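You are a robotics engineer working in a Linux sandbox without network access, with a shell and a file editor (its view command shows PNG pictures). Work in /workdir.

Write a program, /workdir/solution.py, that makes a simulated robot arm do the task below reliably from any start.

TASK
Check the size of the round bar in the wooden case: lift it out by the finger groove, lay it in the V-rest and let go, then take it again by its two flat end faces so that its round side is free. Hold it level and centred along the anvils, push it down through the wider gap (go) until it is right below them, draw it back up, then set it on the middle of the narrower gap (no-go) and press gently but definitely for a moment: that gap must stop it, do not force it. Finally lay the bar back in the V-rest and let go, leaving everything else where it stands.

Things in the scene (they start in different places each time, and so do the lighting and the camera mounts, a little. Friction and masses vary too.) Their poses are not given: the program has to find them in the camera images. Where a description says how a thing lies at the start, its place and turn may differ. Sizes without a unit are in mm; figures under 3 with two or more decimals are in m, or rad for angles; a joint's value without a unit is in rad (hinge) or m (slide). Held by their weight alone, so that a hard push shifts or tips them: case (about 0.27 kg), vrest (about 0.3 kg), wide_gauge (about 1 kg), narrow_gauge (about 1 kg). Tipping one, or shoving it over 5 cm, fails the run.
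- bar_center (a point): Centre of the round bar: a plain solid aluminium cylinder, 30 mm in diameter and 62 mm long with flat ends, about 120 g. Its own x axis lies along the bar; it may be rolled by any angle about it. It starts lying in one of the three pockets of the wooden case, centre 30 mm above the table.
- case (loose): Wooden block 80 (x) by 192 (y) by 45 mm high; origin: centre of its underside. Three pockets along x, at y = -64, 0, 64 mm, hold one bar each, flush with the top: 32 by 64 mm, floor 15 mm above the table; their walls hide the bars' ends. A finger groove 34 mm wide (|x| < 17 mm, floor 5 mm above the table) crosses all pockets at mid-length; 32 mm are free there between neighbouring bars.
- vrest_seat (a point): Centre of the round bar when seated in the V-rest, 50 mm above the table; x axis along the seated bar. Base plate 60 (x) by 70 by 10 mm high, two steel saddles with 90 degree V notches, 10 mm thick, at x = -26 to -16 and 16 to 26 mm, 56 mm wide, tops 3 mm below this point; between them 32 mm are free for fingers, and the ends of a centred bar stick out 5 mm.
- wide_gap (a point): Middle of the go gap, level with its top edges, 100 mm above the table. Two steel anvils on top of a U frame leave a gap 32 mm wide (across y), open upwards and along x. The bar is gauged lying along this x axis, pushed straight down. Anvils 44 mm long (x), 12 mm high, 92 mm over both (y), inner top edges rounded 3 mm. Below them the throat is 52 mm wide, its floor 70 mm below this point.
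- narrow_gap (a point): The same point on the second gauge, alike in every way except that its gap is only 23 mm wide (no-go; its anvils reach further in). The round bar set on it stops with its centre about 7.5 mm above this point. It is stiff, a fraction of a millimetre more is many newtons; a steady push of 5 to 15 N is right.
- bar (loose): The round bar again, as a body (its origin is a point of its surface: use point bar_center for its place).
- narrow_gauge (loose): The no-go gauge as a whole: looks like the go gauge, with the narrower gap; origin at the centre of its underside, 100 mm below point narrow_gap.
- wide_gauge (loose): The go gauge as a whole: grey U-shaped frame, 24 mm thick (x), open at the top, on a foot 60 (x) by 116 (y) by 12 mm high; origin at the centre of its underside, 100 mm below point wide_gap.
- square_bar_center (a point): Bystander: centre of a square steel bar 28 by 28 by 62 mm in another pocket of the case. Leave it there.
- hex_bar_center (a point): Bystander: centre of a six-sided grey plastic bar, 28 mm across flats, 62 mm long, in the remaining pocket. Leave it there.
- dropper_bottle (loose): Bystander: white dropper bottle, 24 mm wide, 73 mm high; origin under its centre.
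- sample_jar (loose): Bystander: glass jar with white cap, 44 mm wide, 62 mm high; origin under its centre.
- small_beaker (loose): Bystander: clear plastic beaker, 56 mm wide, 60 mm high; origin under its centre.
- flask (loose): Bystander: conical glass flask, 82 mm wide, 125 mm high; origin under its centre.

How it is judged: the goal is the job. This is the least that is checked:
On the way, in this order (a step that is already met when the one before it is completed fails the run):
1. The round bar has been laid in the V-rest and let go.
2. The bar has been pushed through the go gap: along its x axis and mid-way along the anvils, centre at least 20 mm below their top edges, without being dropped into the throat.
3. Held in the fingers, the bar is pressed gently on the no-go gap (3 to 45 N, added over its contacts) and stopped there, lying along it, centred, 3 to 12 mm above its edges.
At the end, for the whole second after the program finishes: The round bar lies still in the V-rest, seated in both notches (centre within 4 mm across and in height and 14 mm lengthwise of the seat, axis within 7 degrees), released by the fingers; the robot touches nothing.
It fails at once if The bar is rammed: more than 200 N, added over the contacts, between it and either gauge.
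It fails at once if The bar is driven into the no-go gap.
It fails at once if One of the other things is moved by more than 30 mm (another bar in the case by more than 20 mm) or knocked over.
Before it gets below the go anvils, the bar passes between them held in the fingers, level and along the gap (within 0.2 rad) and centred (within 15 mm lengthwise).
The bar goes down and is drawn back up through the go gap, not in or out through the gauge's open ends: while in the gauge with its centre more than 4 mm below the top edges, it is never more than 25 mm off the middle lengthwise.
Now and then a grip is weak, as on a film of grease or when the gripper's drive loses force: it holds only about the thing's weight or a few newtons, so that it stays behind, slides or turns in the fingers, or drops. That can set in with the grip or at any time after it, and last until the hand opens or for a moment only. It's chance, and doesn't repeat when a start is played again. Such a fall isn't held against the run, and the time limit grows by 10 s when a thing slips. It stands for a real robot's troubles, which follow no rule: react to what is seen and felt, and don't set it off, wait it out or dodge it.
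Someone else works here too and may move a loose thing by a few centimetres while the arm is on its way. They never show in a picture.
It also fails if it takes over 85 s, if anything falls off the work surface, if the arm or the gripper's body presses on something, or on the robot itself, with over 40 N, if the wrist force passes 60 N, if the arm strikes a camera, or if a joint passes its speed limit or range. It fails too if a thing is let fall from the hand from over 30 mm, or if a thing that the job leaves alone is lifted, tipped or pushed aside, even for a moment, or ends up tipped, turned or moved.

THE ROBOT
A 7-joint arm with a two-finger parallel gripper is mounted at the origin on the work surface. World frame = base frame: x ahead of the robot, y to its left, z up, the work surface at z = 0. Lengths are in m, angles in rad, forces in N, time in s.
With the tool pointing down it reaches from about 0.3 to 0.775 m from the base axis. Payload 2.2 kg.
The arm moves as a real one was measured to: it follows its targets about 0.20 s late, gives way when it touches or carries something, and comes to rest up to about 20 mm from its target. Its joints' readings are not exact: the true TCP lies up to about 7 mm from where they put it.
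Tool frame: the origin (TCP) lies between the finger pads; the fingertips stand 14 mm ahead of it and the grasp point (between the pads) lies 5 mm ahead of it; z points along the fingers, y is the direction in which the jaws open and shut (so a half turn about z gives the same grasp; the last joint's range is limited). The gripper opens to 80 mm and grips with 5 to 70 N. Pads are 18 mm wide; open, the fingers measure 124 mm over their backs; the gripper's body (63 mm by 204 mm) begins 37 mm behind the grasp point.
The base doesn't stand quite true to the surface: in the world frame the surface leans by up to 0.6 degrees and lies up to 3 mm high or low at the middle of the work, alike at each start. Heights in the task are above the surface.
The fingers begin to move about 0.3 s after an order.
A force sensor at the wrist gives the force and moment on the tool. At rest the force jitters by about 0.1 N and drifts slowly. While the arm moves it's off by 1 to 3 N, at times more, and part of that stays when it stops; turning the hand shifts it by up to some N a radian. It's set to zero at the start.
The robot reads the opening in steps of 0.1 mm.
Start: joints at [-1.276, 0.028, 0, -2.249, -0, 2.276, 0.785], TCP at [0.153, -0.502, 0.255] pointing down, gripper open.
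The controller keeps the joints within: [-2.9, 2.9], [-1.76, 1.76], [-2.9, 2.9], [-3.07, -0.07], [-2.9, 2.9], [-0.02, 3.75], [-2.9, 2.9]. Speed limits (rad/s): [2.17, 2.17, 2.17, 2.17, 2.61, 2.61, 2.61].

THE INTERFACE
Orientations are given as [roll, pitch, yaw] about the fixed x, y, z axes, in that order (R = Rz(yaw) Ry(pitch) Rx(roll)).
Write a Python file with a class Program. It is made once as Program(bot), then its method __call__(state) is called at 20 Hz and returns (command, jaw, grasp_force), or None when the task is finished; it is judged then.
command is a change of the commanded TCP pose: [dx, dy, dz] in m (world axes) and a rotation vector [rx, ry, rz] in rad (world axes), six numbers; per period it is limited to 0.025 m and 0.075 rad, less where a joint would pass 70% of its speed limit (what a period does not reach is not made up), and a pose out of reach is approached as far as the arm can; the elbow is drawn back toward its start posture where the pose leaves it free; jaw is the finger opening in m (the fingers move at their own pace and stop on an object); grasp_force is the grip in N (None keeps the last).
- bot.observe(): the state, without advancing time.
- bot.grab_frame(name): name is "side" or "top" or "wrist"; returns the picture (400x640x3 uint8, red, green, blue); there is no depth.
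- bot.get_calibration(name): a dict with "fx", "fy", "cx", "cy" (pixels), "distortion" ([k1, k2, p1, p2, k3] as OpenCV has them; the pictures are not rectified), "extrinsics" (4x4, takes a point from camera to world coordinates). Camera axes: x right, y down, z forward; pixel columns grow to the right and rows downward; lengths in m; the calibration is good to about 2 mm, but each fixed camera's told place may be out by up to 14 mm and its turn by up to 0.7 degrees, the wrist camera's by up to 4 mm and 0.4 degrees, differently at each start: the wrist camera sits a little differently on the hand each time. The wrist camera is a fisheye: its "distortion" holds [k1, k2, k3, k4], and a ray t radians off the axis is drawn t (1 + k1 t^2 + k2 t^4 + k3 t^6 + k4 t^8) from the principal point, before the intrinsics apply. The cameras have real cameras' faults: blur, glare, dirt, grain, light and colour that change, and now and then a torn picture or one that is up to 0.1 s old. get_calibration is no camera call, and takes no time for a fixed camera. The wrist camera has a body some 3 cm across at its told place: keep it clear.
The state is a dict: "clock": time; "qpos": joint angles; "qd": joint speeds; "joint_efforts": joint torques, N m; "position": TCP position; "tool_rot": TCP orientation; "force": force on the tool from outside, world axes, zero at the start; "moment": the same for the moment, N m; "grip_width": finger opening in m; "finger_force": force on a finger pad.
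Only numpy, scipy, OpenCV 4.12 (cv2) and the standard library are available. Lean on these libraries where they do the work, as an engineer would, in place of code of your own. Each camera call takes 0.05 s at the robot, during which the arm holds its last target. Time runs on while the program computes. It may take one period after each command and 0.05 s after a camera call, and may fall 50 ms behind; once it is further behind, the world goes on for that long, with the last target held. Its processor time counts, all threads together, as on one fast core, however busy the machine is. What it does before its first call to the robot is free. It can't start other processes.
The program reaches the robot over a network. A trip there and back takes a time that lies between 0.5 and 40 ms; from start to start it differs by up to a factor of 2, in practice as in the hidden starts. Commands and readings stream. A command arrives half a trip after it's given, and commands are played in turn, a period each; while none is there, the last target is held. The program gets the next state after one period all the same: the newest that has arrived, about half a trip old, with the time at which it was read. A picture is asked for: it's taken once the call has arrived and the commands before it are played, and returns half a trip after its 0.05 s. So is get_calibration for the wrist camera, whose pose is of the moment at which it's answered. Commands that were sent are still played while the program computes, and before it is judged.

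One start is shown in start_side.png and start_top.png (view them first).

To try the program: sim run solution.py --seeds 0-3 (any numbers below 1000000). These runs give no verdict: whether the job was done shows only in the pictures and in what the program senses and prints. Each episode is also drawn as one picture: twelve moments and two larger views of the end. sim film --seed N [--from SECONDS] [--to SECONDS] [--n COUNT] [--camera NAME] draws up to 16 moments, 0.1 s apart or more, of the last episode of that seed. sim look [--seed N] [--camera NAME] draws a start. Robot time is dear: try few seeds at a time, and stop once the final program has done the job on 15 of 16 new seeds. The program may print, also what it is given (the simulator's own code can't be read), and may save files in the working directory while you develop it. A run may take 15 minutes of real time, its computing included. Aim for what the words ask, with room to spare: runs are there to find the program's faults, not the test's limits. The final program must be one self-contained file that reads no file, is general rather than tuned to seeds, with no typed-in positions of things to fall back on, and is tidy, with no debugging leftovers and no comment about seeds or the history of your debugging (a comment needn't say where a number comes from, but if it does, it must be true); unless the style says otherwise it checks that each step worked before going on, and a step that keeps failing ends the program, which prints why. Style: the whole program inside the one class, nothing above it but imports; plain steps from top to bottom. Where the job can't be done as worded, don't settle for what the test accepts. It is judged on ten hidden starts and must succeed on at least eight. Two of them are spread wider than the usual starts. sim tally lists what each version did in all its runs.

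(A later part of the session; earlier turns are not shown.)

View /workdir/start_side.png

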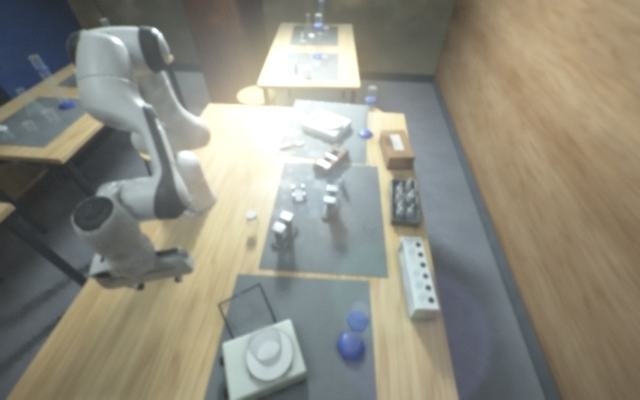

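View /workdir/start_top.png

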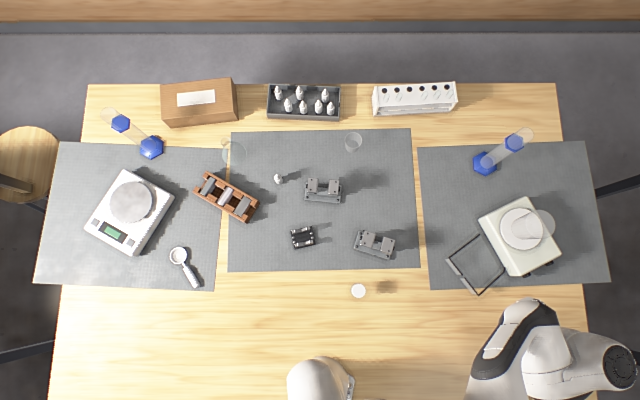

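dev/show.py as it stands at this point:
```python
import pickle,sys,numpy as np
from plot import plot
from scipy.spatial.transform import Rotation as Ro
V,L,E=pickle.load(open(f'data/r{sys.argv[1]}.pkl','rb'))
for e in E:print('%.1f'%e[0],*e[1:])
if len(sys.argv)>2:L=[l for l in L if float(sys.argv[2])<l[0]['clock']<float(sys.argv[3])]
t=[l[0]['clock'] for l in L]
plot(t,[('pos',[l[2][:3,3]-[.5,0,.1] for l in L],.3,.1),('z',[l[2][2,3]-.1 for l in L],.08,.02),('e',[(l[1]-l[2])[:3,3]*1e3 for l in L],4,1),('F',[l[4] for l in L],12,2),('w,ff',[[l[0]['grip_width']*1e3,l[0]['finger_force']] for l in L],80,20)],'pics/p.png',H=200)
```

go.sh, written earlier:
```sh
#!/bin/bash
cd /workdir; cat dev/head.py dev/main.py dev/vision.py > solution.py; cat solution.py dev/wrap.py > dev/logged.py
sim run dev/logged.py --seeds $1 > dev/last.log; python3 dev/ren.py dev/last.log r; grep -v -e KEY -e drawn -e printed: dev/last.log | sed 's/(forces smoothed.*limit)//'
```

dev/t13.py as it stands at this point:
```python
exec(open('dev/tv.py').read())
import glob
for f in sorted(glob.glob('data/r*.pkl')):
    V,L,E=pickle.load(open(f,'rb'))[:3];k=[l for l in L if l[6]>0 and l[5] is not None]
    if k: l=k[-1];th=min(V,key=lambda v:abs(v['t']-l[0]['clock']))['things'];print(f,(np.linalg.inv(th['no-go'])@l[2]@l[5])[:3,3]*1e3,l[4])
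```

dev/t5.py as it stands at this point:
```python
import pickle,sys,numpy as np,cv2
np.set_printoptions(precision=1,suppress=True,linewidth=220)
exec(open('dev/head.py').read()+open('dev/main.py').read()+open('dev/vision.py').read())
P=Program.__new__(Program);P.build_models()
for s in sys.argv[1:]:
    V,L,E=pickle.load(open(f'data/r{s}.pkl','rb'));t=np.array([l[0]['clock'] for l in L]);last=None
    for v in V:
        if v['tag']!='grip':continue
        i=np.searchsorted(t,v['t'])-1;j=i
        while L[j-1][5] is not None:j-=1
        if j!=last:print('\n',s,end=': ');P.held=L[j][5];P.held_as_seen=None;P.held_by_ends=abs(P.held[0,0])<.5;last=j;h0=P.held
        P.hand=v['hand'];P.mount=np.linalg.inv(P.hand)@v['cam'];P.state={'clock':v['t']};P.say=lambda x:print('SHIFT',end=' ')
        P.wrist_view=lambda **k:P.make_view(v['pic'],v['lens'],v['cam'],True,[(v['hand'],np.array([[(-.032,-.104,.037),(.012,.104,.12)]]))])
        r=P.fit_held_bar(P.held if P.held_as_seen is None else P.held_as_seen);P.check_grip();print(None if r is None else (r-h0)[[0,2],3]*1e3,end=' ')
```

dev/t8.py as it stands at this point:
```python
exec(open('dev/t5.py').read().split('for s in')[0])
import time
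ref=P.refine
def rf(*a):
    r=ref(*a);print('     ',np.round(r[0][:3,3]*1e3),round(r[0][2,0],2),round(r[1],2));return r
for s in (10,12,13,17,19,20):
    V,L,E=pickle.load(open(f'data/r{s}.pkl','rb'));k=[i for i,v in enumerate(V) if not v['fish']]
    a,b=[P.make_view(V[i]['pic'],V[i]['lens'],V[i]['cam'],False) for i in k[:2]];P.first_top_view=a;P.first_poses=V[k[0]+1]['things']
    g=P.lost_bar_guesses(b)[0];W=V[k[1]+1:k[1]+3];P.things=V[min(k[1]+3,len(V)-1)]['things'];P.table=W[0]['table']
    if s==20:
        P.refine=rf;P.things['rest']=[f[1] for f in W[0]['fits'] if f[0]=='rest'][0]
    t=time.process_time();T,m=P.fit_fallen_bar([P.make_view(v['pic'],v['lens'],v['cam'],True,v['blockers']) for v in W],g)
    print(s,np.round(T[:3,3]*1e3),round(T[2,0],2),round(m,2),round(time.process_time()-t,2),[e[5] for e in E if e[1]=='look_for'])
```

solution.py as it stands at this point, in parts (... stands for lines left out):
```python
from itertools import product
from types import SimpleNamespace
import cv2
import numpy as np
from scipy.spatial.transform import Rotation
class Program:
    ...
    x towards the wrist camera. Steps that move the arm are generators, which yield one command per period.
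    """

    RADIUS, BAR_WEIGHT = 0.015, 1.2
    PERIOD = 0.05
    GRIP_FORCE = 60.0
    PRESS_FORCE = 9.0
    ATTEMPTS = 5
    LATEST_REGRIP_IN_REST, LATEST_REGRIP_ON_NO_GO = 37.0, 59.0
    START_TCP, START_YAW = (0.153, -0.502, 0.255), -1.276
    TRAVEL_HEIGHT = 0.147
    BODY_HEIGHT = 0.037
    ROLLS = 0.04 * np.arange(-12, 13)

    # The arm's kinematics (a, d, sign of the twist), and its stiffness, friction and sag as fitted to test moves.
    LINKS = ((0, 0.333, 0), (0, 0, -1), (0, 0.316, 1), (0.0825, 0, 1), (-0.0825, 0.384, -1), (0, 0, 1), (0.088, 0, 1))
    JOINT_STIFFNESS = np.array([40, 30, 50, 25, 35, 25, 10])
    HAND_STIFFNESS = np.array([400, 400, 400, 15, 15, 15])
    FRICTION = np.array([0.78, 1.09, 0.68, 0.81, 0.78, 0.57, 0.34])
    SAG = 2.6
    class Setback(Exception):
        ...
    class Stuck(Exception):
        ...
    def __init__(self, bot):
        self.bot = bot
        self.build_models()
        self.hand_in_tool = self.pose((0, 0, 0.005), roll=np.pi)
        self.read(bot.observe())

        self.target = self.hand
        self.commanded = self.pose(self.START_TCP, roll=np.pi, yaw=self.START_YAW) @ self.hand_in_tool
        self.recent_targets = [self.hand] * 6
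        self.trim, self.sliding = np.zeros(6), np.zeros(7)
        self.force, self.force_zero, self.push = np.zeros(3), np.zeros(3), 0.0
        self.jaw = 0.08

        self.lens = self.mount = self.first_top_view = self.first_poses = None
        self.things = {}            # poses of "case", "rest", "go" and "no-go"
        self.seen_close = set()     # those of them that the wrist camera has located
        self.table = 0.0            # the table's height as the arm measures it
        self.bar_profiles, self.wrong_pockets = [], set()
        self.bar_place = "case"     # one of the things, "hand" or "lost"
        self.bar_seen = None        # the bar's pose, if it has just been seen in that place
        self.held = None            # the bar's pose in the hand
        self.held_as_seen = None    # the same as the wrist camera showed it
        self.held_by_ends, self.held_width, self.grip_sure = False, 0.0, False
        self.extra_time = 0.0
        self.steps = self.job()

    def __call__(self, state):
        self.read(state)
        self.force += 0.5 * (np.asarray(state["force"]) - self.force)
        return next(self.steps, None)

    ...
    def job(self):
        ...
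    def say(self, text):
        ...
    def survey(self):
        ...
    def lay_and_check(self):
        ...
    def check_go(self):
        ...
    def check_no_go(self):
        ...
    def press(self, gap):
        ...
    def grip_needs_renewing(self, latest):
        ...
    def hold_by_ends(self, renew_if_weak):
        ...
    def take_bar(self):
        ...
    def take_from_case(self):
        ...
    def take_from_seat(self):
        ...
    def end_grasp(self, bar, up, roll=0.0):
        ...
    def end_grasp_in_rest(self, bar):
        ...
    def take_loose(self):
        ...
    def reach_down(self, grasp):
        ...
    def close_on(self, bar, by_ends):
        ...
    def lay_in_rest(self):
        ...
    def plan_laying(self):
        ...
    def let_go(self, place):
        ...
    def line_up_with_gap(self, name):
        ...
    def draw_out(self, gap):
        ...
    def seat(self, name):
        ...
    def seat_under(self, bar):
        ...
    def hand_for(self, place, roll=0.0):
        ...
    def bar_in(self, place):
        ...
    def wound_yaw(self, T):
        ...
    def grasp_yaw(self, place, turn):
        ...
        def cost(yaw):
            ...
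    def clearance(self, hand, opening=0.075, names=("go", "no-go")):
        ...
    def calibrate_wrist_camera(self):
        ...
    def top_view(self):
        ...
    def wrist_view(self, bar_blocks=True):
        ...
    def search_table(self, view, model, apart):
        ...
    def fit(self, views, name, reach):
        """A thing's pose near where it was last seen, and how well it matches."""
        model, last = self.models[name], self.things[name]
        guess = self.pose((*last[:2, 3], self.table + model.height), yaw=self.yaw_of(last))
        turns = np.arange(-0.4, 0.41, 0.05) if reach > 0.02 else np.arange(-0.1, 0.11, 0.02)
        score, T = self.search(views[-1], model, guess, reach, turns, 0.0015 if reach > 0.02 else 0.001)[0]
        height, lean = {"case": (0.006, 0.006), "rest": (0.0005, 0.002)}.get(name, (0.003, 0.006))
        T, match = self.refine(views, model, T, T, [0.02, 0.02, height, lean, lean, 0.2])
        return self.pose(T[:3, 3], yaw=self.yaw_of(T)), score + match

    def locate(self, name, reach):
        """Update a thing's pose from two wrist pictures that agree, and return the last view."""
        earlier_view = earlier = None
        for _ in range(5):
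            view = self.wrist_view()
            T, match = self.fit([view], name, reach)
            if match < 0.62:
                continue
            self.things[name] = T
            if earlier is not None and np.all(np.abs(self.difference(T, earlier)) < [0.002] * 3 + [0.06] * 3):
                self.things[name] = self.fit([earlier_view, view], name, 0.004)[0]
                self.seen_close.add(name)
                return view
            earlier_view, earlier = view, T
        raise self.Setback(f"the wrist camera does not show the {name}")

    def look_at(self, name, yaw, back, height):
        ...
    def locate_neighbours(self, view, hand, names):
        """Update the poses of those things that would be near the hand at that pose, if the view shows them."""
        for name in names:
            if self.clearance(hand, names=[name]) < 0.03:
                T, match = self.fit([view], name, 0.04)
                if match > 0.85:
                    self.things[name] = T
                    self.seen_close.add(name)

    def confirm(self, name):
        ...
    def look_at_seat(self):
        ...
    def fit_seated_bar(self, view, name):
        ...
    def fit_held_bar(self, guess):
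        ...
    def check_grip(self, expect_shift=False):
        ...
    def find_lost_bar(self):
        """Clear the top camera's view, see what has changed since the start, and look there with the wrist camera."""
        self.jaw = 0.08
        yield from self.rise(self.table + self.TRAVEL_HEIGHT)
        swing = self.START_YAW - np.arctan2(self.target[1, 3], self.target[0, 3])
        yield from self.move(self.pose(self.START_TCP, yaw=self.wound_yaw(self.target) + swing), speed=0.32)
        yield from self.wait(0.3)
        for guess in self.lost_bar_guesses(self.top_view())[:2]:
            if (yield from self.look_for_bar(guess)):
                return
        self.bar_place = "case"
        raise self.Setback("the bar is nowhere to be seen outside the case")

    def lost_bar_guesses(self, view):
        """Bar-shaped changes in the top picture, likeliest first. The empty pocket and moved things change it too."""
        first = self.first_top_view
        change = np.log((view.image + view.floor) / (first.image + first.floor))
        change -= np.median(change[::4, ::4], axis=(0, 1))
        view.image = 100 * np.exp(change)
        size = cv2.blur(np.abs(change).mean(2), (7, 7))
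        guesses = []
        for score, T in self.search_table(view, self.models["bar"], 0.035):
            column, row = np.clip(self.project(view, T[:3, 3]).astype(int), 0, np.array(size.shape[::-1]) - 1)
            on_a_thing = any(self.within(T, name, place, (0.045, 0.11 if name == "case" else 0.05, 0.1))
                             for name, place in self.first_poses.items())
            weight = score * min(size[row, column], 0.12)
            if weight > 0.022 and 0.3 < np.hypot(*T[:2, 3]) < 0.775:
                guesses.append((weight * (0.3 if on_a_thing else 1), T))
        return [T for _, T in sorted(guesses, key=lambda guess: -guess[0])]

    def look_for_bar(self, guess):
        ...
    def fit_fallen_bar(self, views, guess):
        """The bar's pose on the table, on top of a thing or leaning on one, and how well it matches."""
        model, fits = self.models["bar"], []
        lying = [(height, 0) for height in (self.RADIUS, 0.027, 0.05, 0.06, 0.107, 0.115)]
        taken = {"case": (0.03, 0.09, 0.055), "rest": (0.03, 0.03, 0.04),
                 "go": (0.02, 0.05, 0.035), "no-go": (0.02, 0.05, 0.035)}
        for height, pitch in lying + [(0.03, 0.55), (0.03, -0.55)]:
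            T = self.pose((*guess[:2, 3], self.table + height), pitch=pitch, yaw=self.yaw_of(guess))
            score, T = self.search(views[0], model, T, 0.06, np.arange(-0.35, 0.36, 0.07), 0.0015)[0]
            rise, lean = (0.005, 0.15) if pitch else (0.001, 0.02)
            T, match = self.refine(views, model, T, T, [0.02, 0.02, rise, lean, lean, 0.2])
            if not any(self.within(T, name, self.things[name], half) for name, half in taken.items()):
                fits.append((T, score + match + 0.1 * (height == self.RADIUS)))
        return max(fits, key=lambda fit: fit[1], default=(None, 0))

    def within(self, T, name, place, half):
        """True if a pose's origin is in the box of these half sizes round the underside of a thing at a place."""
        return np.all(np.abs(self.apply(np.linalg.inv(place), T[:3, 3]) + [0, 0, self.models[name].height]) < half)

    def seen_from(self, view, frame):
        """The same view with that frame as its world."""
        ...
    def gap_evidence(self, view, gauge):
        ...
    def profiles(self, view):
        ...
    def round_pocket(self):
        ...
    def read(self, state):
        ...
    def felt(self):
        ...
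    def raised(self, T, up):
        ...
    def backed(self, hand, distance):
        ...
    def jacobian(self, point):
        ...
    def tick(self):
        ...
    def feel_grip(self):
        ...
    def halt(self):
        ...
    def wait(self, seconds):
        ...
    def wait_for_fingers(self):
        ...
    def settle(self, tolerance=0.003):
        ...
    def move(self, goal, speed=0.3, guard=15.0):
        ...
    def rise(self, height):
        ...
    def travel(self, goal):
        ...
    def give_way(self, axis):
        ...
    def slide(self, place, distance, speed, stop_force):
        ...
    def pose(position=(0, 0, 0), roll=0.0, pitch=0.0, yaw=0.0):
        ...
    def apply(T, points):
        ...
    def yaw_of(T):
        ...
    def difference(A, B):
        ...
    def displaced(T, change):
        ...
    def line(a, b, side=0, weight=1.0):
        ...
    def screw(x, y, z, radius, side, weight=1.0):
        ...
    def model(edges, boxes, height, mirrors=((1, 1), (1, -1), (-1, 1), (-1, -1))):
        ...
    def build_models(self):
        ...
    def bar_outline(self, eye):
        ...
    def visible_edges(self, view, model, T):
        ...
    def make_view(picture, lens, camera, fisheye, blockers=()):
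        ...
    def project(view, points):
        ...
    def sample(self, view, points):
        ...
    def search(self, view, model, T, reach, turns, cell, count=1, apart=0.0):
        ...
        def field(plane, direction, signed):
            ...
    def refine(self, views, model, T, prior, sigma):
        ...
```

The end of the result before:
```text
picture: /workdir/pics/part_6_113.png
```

```bash
cd /workdir && dev/go.sh 113; python3 dev/show.py 113 | grep -e rest -e look
```

```text
seed 113: stopped at 95.01 s: out of time (95.01 s, 3.84 s of it while the program computed)
  peaks : {'wrist_N': 9.15, 'joint_speed': 0.65}
      0.0 s  done: look over the table
      8.9 s  the grip has weakened to 11 N
      9.5 s  setback: the bar slipped from the fingers
     27.9 s  done: lay the bar in the V-rest
     41.8 s  done: pass the go gap
     49.4 s  done: press on the no-go gap
     59.1 s  setback: the wrist camera does not show the rest
     60.7 s  setback: the bar is not lying in the rest
     73.4 s  setback: the fingers closed to 16.0 mm, which is not the round bar
     86.5 s  setback: the fingers closed to 16.0 mm, which is not the round bar
1 run
19.9 fit rest 0.065 [467.3 -40.3  53.2] 14.1 1.01
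20.1 fit rest 0.065 [467.4 -40.6  53.2] 13.7 1.08
20.1 fit rest 0.004 [467.3 -40.4  53.1] 14.0 1.0
21.8 fit rest 0.045 [466.9 -38.7  53.2] 12.9 1.01
27.6 fit rest 0.065 [481.4 -97.6  53.1] 11.5 0.62
27.6 fit rest 0.065 [481.7 -98.6  52.9] 11.3 0.6
27.7 fit rest 0.065 [469.2 -41.2  53.1] 14.7 0.72
27.8 fit rest 0.065 [468.3 -40.1  53. ] 12.9 0.83
27.8 fit rest 0.004 [468.2 -40.1  53. ] 13.2 0.78
27.9 seated rest [ 1.3 -1.   0. ] 0.87
29.2 fit rest 0.045 [467.9 -39.3  53. ] 13.4 1.02
29.2 reach room 0.0325 {'rest', 'no-go', 'case'}
52.1 fit rest 0.065 [469.  -41.   52.9] 12.0 0.92
52.2 fit rest 0.065 [468.8 -40.8  52.9] 11.8 0.9
52.2 fit rest 0.004 [469.  -40.9  52.9] 12.0 0.89
53.8 fit rest 0.045 [468.  -38.7  52.9] 13.8 0.86
58.8 fit rest 0.065 [457.9  16.4  53. ] 10.9 0.65
58.9 fit rest 0.065 [454.9  14.5  53. ] 15.8 0.64
58.9 fit rest 0.065 [452.7  42.   53. ] 36.2 0.52
59.0 fit rest 0.065 [488.7  13.   53. ] 9.8 0.62
59.1 fit rest 0.065 [488.6  11.7  53. ] 10.6 0.59
60.4 fit rest 0.065 [457.2  14.8  53. ] 9.3 0.66
60.4 fit rest 0.065 [457.1  16.5  53. ] 9.6 0.62
60.4 fit rest 0.004 [457.1  14.6  53. ] 9.0 0.59
60.6 seated rest [13.8  0.4 -0. ] 0.71
60.6 seated rest [15.2  0.5  0. ] 0.67
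60.7 seated rest [15.2  0.7 -0. ] 0.69
67.6 fit rest 0.04 [493.3  41.5  53. ] -11.4 0.51
67.6 look_for [473. -90.  15.] True lost [463. -93.  53.] [(14, 0.36), (27, 0.41), (49, 0.43), (59, 0.38), (106, 0.31), (114, 0.25), (29, 0.39), (32, 0.39)]
70.2 reach room 0.0445 {'rest', 'go', 'no-go', 'case'}
80.6 fit rest 0.04 [492.7  40.   53. ] -13.9 0.51
80.6 look_for [473. -90.  15.] True lost [463. -93.  53.] [(14, 0.44), (27, 0.36), (50, 0.44), (60, 0.35), (106, 0.29), (115, 0.25), (28, 0.38), (29, 0.38)]
83.2 reach room 0.0443 {'rest', 'go', 'no-go', 'case'}
```

```bash
cd /workdir && cat > dev/v9.py <<'E'
exec(open('dev/tv.py').read())
V,L,E=pickle.load(open('data/r113.pkl','rb'));T=[]
true=[v for v in V if v['t']>53][0]['things']['rest']
for v in V:
    if v['fish'] and (27.5<v['t']<27.9 or 52<v['t']<52.2 or 58.7<v['t']<59 or 60.3<v['t']<60.5 or 66<v['t']<68):
        w=P.make_view(v['pic'],v['lens'],v['cam'],True,v['blockers']);o=draw(w,P.models['rest'],true,z=2,half=120);cv2.putText(o,'%.1f'%v['t'],(5,25),0,.8,(0,0,255),2);T.append(o)
sheet(T[:12],4)
E
python3 dev/v9.py
```

View /workdir/pics/p.png

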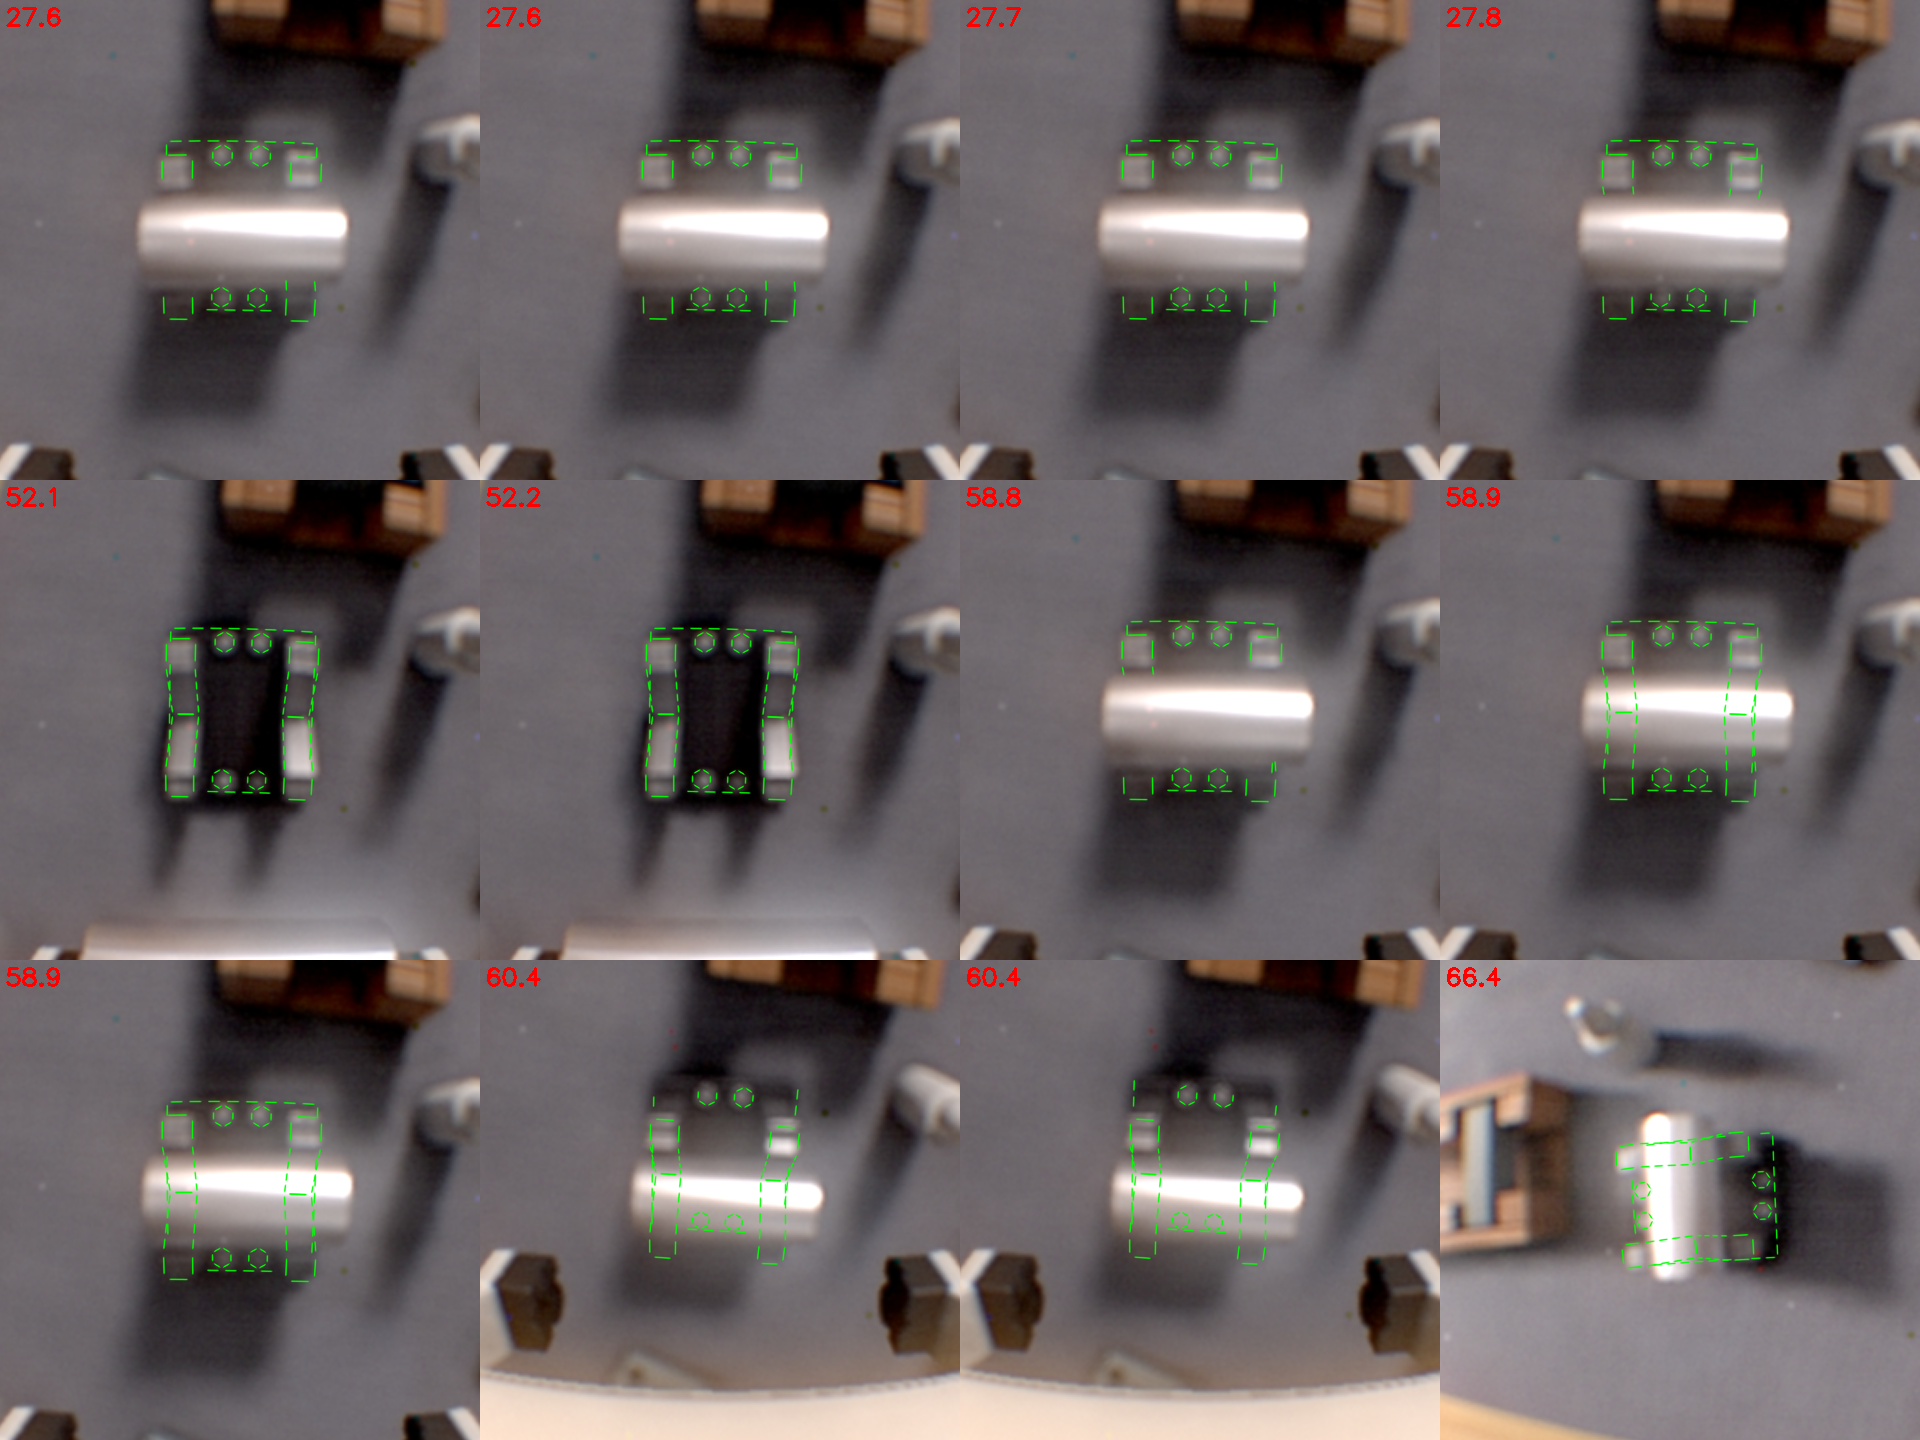

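```bash
cd /workdir && cat > dev/t14.py <<'E'
exec(open('dev/t5.py').read().split('for s in')[0])
import glob
rng=np.random.default_rng(0);R={}
P.seen_close=set()
for f in sorted(glob.glob('data/r*.pkl')):
    V,L,E=pickle.load(open(f,'rb'))[:3]
    if 'table' not in V[0]: continue
    for v in V:
        if not v['fish'] or not v['fits'] or v['fits'][0][0] not in('rest','go','no-go'):continue
        name,T,m=v['fits'][0][:3]
        if '113' in f:
            if v['t']>59.5 or name!='rest': continue
            T=[u for u in V if u['t']>53][0]['things']['rest']
        elif rng.random()>.35: continue
        P.table=v['table'];P.things=dict(v['things']);P.things[name]=T
        w=P.make_view(v['pic'],v['lens'],v['cam'],True,v['blockers'])
        near=P.fit([w],name,.004)[1];Tw,wide=P.fit([w],name,.065);off=np.linalg.norm((Tw-T)[:2,3])
        a=rng.random()*6.28;d=rng.uniform(.018,.035);P.things[name]=P.displaced(T,[d*np.cos(a),d*np.sin(a),0,0,0,0]);false=P.fit([w],name,.004)[1];Tm,moved=P.fit([w],name,.065)
        key=(name,name=='rest' and v['held'] is None)
        R.setdefault(key,[]).append((near,wide,false,moved-false))
        if off>.005 or '113' in f and v['held'] is None: print(f,round(v['t'],1),key,round(near,2),round(wide,2),round(off*1e3))
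for k,r in R.items(): r=np.array(r);print(k,len(r),'near',np.percentile(r[:,0],[0,5,50]),'false',np.percentile(r[:,2],[50,95,100]),'moved-false',np.percentile(r[:,3],[0,5,50]))
E
python3 dev/t14.py
```

```text
data/r113.pkl 21.8 ('rest', False) 0.92 1.03 6
data/r113.pkl 27.6 ('rest', True) 0.65 0.6 58
data/r113.pkl 27.6 ('rest', True) 0.63 0.59 61
data/r113.pkl 27.7 ('rest', True) 0.64 0.6 60
data/r113.pkl 27.8 ('rest', True) 0.81 0.9 1
data/r113.pkl 29.2 ('rest', True) 0.96 1.04 2
data/r113.pkl 58.8 ('rest', True) 0.62 0.61 60
data/r113.pkl 58.9 ('rest', True) 0.39 0.64 52
data/r113.pkl 58.9 ('rest', True) 0.4 0.63 60
data/r113.pkl 59.0 ('rest', True) 0.42 0.56 42
data/r113.pkl 59.1 ('rest', True) 0.38 0.62 42
data/r20.pkl 31.4 ('rest', False) 0.57 0.68 11
('rest', False) 62 near [0.6 0.8 1. ] false [0.4 0.5 0.7] moved-false [0.1 0.4 0.6]
('rest', True) 50 near [0.4 0.4 0.9] false [0.3 0.5 0.5] moved-false [0.  0.1 0.3]
('no-go', False) 29 near [0.9 1.  1.2] false [0.3 0.4 0.4] moved-false [0.2 0.4 0.7]
('go', False) 30 near [0.9 1.  1.1] false [0.3 0.4 0.5] moved-false [0.5 0.5 0.7]
```

```bash
cd /workdir && python3 - <<'E'
m=open('dev/main.py').read()
def R(s,a,b):
    assert s.count(a)==1,(s.count(a),a);return s.replace(a,b)
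m=R(m,'''        return self.pose(T[:3, 3], yaw=self.yaw_of(T)), score + match
''','''        found = self.pose(T[:3, 3], yaw=self.yaw_of(T)), score + match
        if reach < 0.02 or name not in self.seen_close:
            return found

        # Shadows can look like a half-hidden thing, so it has moved only if it matches clearly better elsewhere.
        if np.linalg.norm((T - last)[:2, 3]) < 0.008:
            return found[0], found[1] + 0.06
        T, match = self.fit(views, name, 0.004)
        return found if found[1] > match + 0.12 else (T, match + 0.06)
''')
m=R(m,'''            self.things[name] = T
            if earlier is not None and np.all(np.abs(self.difference(T, earlier)) < [0.002] * 3 + [0.06] * 3):
''','''            if earlier is not None and np.all(np.abs(self.difference(T, earlier)) < [0.002] * 3 + [0.06] * 3):
                self.things[name] = T
''')
m=R(m,'''            on_a_thing = any(self.within(T, name, place, (0.045, 0.11 if name == "case" else 0.05, 0.1))
                             for name, place in self.first_poses.items())
''','')
m=R(m,'''                guesses.append((weight * (0.3 if on_a_thing else 1), T))
''','''                tried = sum(np.linalg.norm((T - other)[:2, 3]) < 0.02 for other in self.tried_guesses)
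                guesses.append((weight * 0.3 ** (self.over_a_thing(T, self.first_poses) + 1.5 * tried), T))
''')
m=R(m,'''[:2]:
            if (yield from self.look_for_bar(guess)):''','''[:2]:
            self.tried_guesses.append(guess)
            if (yield from self.look_for_bar(guess)):''')
m=R(m,'self.bar_profiles, self.wrong_pockets = [], set()','self.bar_profiles, self.wrong_pockets, self.tried_guesses = [], set(), []')
m=R(m,'''            if not any(self.within(T, name, self.things[name], half) for name, half in taken.items()):
''','''            borne = height < 0.04 or self.over_a_thing(T, self.things)
            if borne and not any(self.within(T, name, self.things[name], half) for name, half in taken.items()):
''')
m=R(m,'''    def within(self''','''    def over_a_thing(self, T, poses):
        return any(self.within(T, name, place, (0.045, 0.11 if name == "case" else 0.045, 0.2))
                   for name, place in poses.items())

    def within(self''')
m=R(m,'''        return next(self.steps, None)
''','''        if self.held is None and state["clock"] > self.TIME_LIMIT + self.extra_time - 1:
            self.say("stopping: the time is up")
            return None
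        return next(self.steps, None)
''')
m=R(m,'    ATTEMPTS = 5\n','    ATTEMPTS = 5\n    TIME_LIMIT = 85.0\n')
m=R(m,'TRAVEL_HEIGHT = 0.147','TRAVEL_HEIGHT = 0.153')
open('dev/main.py','w').write(m)
E
dev/go.sh 113; python3 dev/show.py 113 | grep -e rest -e look; sed -i 's/^import time/import time;P.tried_guesses=[]/' dev/t8.py; python3 dev/t8.py | grep -v '^  '
```

```text
seed 113: ran (54.68 s, 1.93 s of it while the program computed)
  peaks : {'wrist_N': 7.91, 'joint_speed': 0.65}
      0.0 s  done: look over the table
     20.9 s  done: lay the bar in the V-rest
     34.6 s  done: pass the go gap
     43.5 s  done: press on the no-go gap
     53.3 s  done: lay the bar back in the V-rest
1 run
13.1 fit rest 0.065 [467.4 -40.8  52.8] 13.5 0.99
13.2 fit rest 0.065 [467.1 -40.5  53. ] 14.2 0.98
13.2 fit rest 0.004 [467.4 -40.8  52.7] 13.7 0.97
15.0 fit rest 0.045 [467.  -38.2  53. ] 11.9 1.02
20.6 fit rest 0.004 [469.5 -40.4  52.8] 13.6 0.71
20.6 fit rest 0.065 [469.5 -40.4  52.8] 13.6 0.77
20.8 fit rest 0.004 [468.8 -40.8  52.9] 12.8 0.7
20.8 fit rest 0.065 [468.8 -40.8  52.9] 12.8 0.76
20.8 fit rest 0.004 [469.4 -40.4  52.8] 13.5 0.68
20.9 seated rest [ 0.7 -0.5  0. ] 0.77
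22.3 fit rest 0.045 [468.3 -40.2  52.9] 12.8 1.07
22.3 reach room 0.0328 {'no-go', 'rest', 'case'}
46.4 fit rest 0.065 [469.3 -42.2  52.7] 12.7 1.05
46.5 fit rest 0.065 [469.4 -42.3  52.7] 12.6 1.03
46.5 fit rest 0.004 [469.  -41.1  52.8] 12.8 0.9
48.0 fit rest 0.045 [468.9 -39.8  52.9] 13.8 0.94
53.0 fit rest 0.004 [469.2 -40.9  52.8] 13.7 0.65
53.0 fit rest 0.065 [469.2 -40.9  52.8] 13.7 0.71
53.1 fit rest 0.004 [469.6 -41.7  52.8] 13.4 0.69
53.1 fit rest 0.065 [469.6 -41.7  52.8] 13.4 0.75
53.1 fit rest 0.004 [469.8 -41.9  52.8] 13.0 0.68
53.3 seated rest [ 1.2 -0.2  0. ] 0.83
10 [458. -58.  20.] 0.0 1.09 0.2 [array([458., -58.,  20.])]
12 [ 635. -296.   19.] 0.0 1.16 0.2 [array([ 635., -296.,   19.])]
13 [ 549. -260.   18.] -0.0 1.0 0.21 [array([ 549., -260.,   18.])]
17 [ 431. -258.   19.] -0.0 1.0 0.2 [array([ 431., -258.,   19.])]
19 [519. 111.  53.] 0.0 1.01 0.21 [None]
20 [487. 139.  31.] -0.0 1.06 0.2 [array([487., 139.,  31.])]
```

```bash
cd /workdir && awk 'length>120{print NR": "length}' solution.py; md5sum solution.py; sim run solution.py --seeds 116-121 | sed 's/(forces smoothed.*limit)//' | grep -v printed:; sim tally | tail -1
```

```text
ed91d159f5ff00d90f43bab006f6cc21  solution.py
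seed 116: ran (55.73 s, 1.92 s of it while the program computed)
  peaks : {'wrist_N': 7.73, 'joint_speed': 0.66}
      0.0 s  done: look over the table
     10.6 s  the grip has weakened to 32 N
     22.2 s  done: lay the bar in the V-rest
     36.4 s  done: pass the go gap
     45.1 s  done: press on the no-go gap
     54.4 s  done: lay the bar back in the V-rest
seed 117: ran (55.28 s, 1.97 s of it while the program computed)
  peaks : {'wrist_N': 7.73, 'joint_speed': 0.53}; upsets: ['vrest was moved 29 mm at 2.9 s']
      0.0 s  done: look over the table
     21.7 s  done: lay the bar in the V-rest
     37.0 s  done: pass the go gap
     44.5 s  done: press on the no-go gap
     54.0 s  done: lay the bar back in the V-rest
seed 118: ran (55.12 s, 1.62 s of it while the program computed)
  peaks : {'wrist_N': 8.13, 'joint_speed': 0.54}; upsets: ['vrest was moved 15 mm at 2.9 s']
      0.0 s  done: look over the table
     21.0 s  done: lay the bar in the V-rest
     34.7 s  done: pass the go gap
     43.8 s  done: press on the no-go gap
     53.8 s  done: lay the bar back in the V-rest
seed 119: ran (56.93 s, 1.7 s of it while the program computed)
  peaks : {'wrist_N': 8.28, 'joint_speed': 0.59}; upsets: ['vrest was moved 27 mm at 3.4 s']
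      0.0 s  done: look over the table
     22.7 s  done: lay the bar in the V-rest
     36.9 s  done: pass the go gap
     46.2 s  done: press on the no-go gap
     55.6 s  done: lay the bar back in the V-rest
seed 120: ran (72.54 s, 1.97 s of it while the program computed)
  peaks : {'wrist_N': 7.85, 'joint_speed': 0.54}
      0.0 s  done: look over the table
     20.8 s  done: lay the bar in the V-rest
     25.9 s  the grip has weakened to 19 N
     30.0 s  setback: the grip is too weak to enter the go gap
     30.0 s  laying the bar in the V-rest to take it afresh
     53.0 s  done: pass the go gap
     61.4 s  done: press on the no-go gap
     71.2 s  done: lay the bar back in the V-rest
seed 121: ran (56.58 s, 2.07 s of it while the program computed)
  peaks : {'wrist_N': 7.42, 'joint_speed': 0.54}; upsets: ['vrest was moved 15 mm at 3.0 s']
      0.0 s  done: look over the table
     22.8 s  done: lay the bar in the V-rest
     37.9 s  done: pass the go gap
     45.6 s  done: press on the no-go gap
     55.3 s  done: lay the bar back in the V-rest
seed 116 drawn, picture: /workdir/pics/film_95_116.png
seed 117 drawn, picture: /workdir/pics/film_95_117.png
seed 118 drawn, picture: /workdir/pics/film_95_118.png
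seed 119 drawn, picture: /workdir/pics/film_95_119.png
seed 120 drawn, picture: /workdir/pics/film_95_120.png
seed 121 drawn, picture: /workdir/pics/film_95_121.png
6 run
version 22, solution.py as it stands: 6 runs, on seeds 116-121; peak wrist force 8 N, highest fall 0 mm, largest shift of a thing to be left alone 1 mm
```

```bash
cd /workdir && sim run solution.py --seeds 122-126 | sed 's/(forces smoothed.*limit)//' | grep -v printed:; sim tally | tail -1
```

```text
seed 122: ran (78.96 s, 3.01 s of it while the program computed)
  peaks : {'wrist_N': 7.36, 'joint_speed': 0.57}; upsets: ['vrest was moved 25 mm at 3.8 s']
      0.0 s  done: look over the table
     21.1 s  done: lay the bar in the V-rest
     36.5 s  done: pass the go gap
     45.8 s  done: press on the no-go gap
     55.5 s  setback: the bar is not lying in the rest
     77.7 s  done: lay the bar back in the V-rest
seed 123: ran (68.52 s, 2.18 s of it while the program computed)
  peaks : {'wrist_N': 7.5, 'joint_speed': 0.55}; upsets: ['vrest was moved 18 mm at 3.1 s']
      0.1 s  done: look over the table
     21.8 s  done: lay the bar in the V-rest
     25.3 s  the grip has weakened to 35 N
     26.1 s  laying the bar in the V-rest to take it afresh
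     48.1 s  done: pass the go gap
     57.2 s  done: press on the no-go gap
     67.2 s  done: lay the bar back in the V-rest
seed 124: ran (55.99 s, 2.51 s of it while the program computed)
  peaks : {'wrist_N': 7.87, 'joint_speed': 0.56}
      0.0 s  done: look over the table
     21.9 s  done: lay the bar in the V-rest
     34.6 s  done: pass the go gap
     44.4 s  done: press on the no-go gap
     54.7 s  done: lay the bar back in the V-rest
seed 125: ran (59.92 s, 2.18 s of it while the program computed)
  peaks : {'wrist_N': 7.75, 'joint_speed': 0.53}; upsets: ['vrest was moved 32 mm at 3.7 s']
      0.0 s  done: look over the table
     23.2 s  done: lay the bar in the V-rest
     38.2 s  done: pass the go gap
     47.7 s  done: press on the no-go gap
     58.6 s  done: lay the bar back in the V-rest
seed 126: ran (53.33 s, 1.76 s of it while the program computed)
  peaks : {'wrist_N': 7.98, 'joint_speed': 0.55}; upsets: ['vrest was moved 18 mm at 2.9 s']
      0.0 s  done: look over the table
     21.2 s  done: lay the bar in the V-rest
     34.2 s  done: pass the go gap
     42.6 s  done: press on the no-go gap
     52.0 s  done: lay the bar back in the V-rest
seed 122 drawn, picture: /workdir/pics/film_100_122.png
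seed 123 drawn, picture: /workdir/pics/film_100_123.png
seed 124 drawn, picture: /workdir/pics/film_100_124.png
seed 125 drawn, picture: /workdir/pics/film_100_125.png
seed 126 drawn, picture: /workdir/pics/film_100_126.png
5 run
version 22, solution.py as it stands: 11 runs, on seeds 116-126; peak wrist force 8 N, highest fall 0 mm, largest shift of a thing to be left alone 1 mm
```

View /workdir/pics/film_100_122.png

```bash
cd /workdir && sim film --seed 122 --from 52 --to 77.5 --n 16 --camera wrist
```

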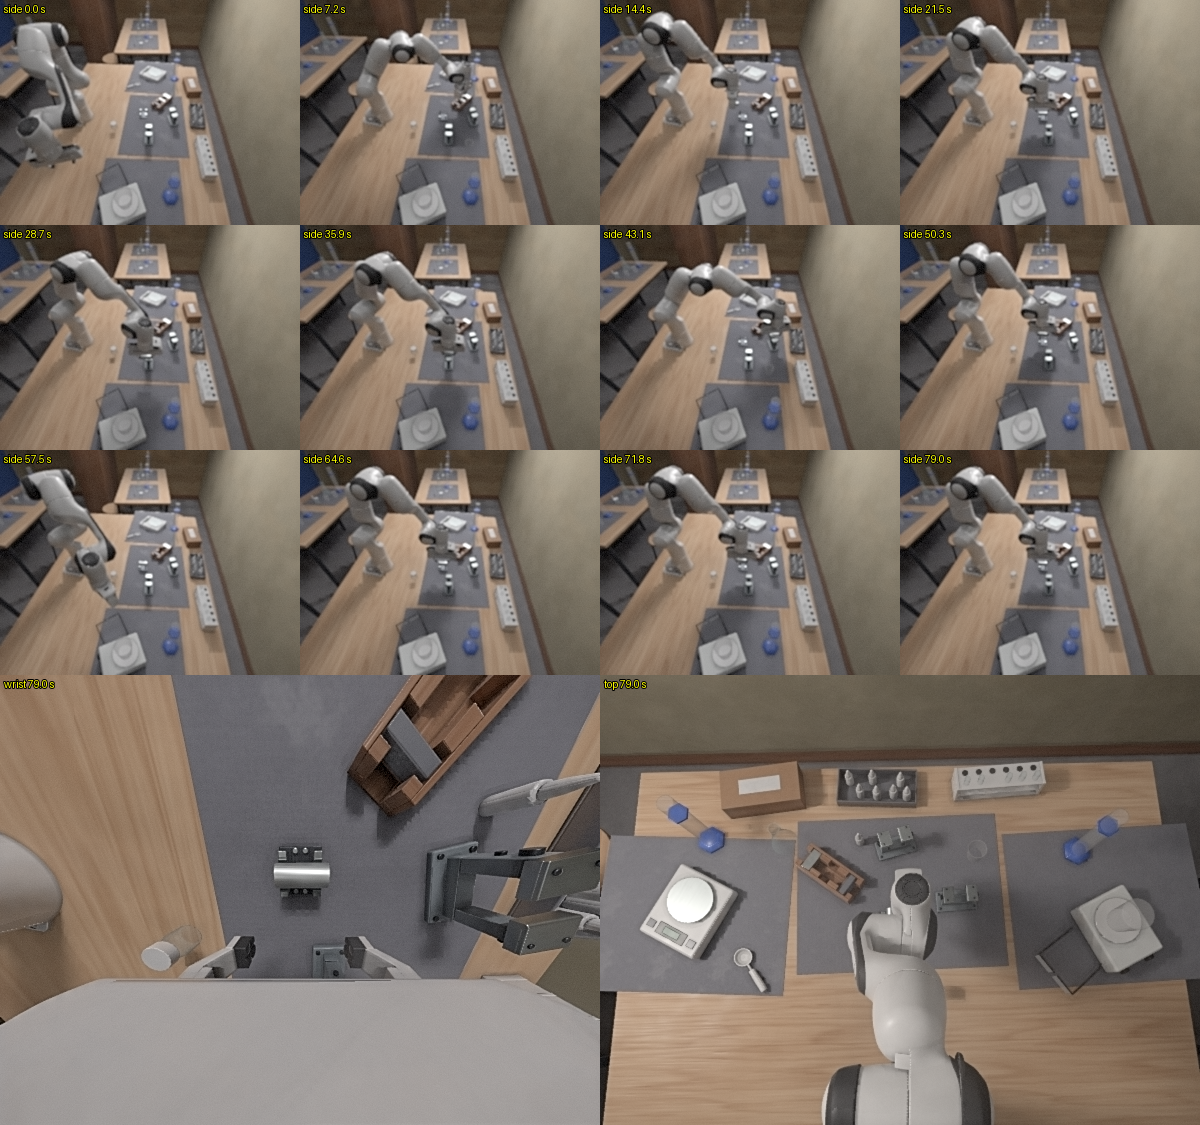

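```text
picture: /workdir/pics/part_7_122.png
```

View /workdir/pics/part_7_122.png

```bash
cd /workdir && dev/go.sh 122; python3 dev/show.py 122 | grep -e rest -e look; md5sum solution.py
```

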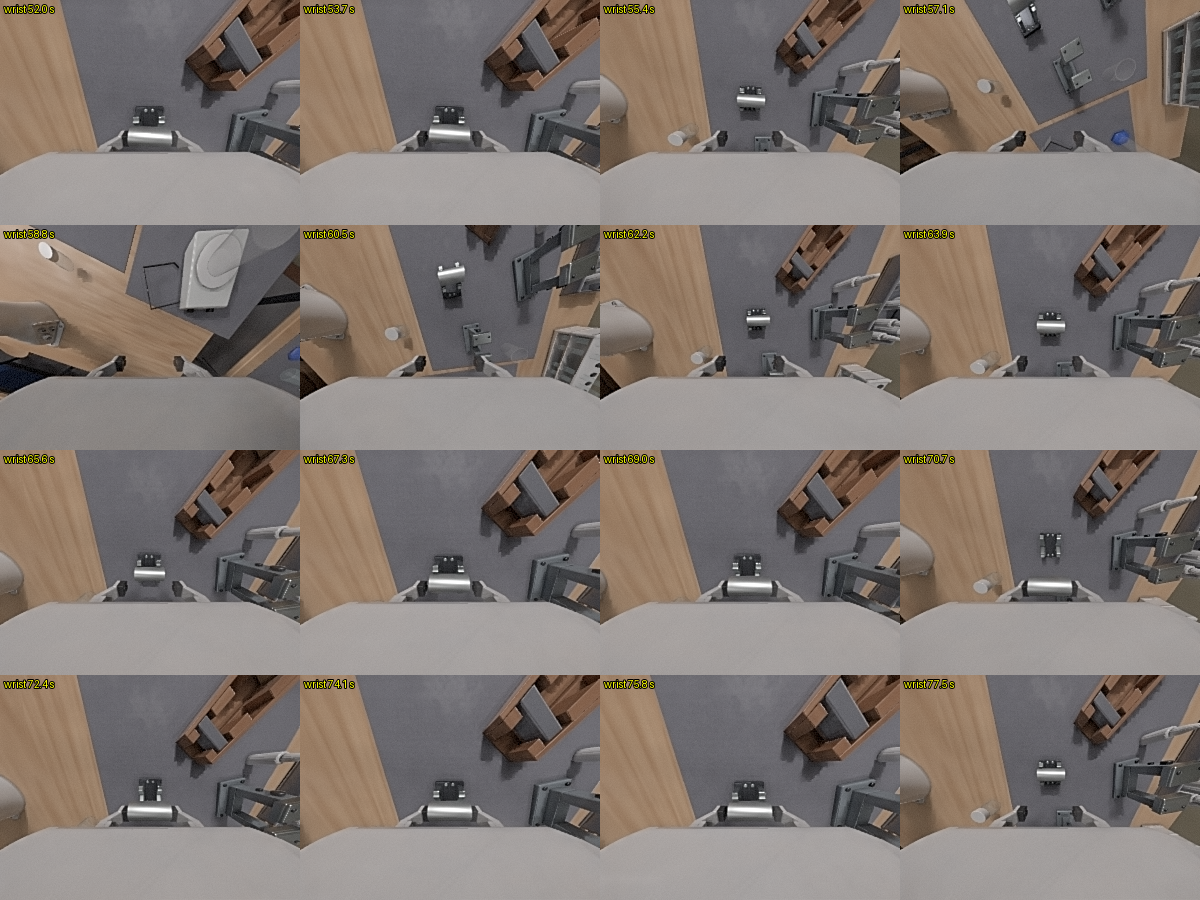

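```text
seed 122: ran (56.67 s, 2.23 s of it while the program computed)
  peaks : {'wrist_N': 7.54, 'joint_speed': 0.57}; upsets: ['vrest was moved 25 mm at 3.7 s']
      0.0 s  done: look over the table
     20.8 s  done: lay the bar in the V-rest
     36.5 s  done: pass the go gap
     45.9 s  done: press on the no-go gap
     55.3 s  done: lay the bar back in the V-rest
1 run
13.5 fit rest 0.065 [462.2  22.2  52.2] 3.8 0.98
13.5 fit rest 0.065 [462.5  21.   52.1] 1.7 0.98
13.5 fit rest 0.004 [462.3  21.1  52.1] 1.6 0.93
15.0 fit rest 0.045 [462.   21.6  52.1] 2.1 1.08
20.5 fit rest 0.065 [464.6  21.   52.4] 3.6 0.68
20.6 fit rest 0.065 [464.7  22.7  52.4] 3.5 0.75
20.6 fit rest 0.004 [464.6  22.5  52.4] 3.0 0.63
20.8 seated rest [ 1.3 -0.3  0. ] 0.73
22.3 fit rest 0.045 [462.5  21.9  52.5] -0.0 1.23
22.3 reach room 0.0406 {'rest', 'case'}
48.8 fit rest 0.065 [463.4  20.   52.3] 2.2 1.01
48.9 fit rest 0.065 [463.6  20.6  52.4] 1.5 1.01
48.9 fit rest 0.004 [463.6  20.4  52.3] 1.5 0.91
50.6 fit rest 0.045 [462.7  20.8  52.3] 0.7 0.97
55.1 fit rest 0.065 [462.9  22.2  52.4] -1.9 0.9
55.2 fit rest 0.065 [463.4  20.6  52.3] -0.3 0.9
55.2 fit rest 0.004 [463.7  20.3  52.3] 0.7 0.75
55.3 seated rest [1.9 0.2 0. ] 0.79
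ed91d159f5ff00d90f43bab006f6cc21  solution.py
```

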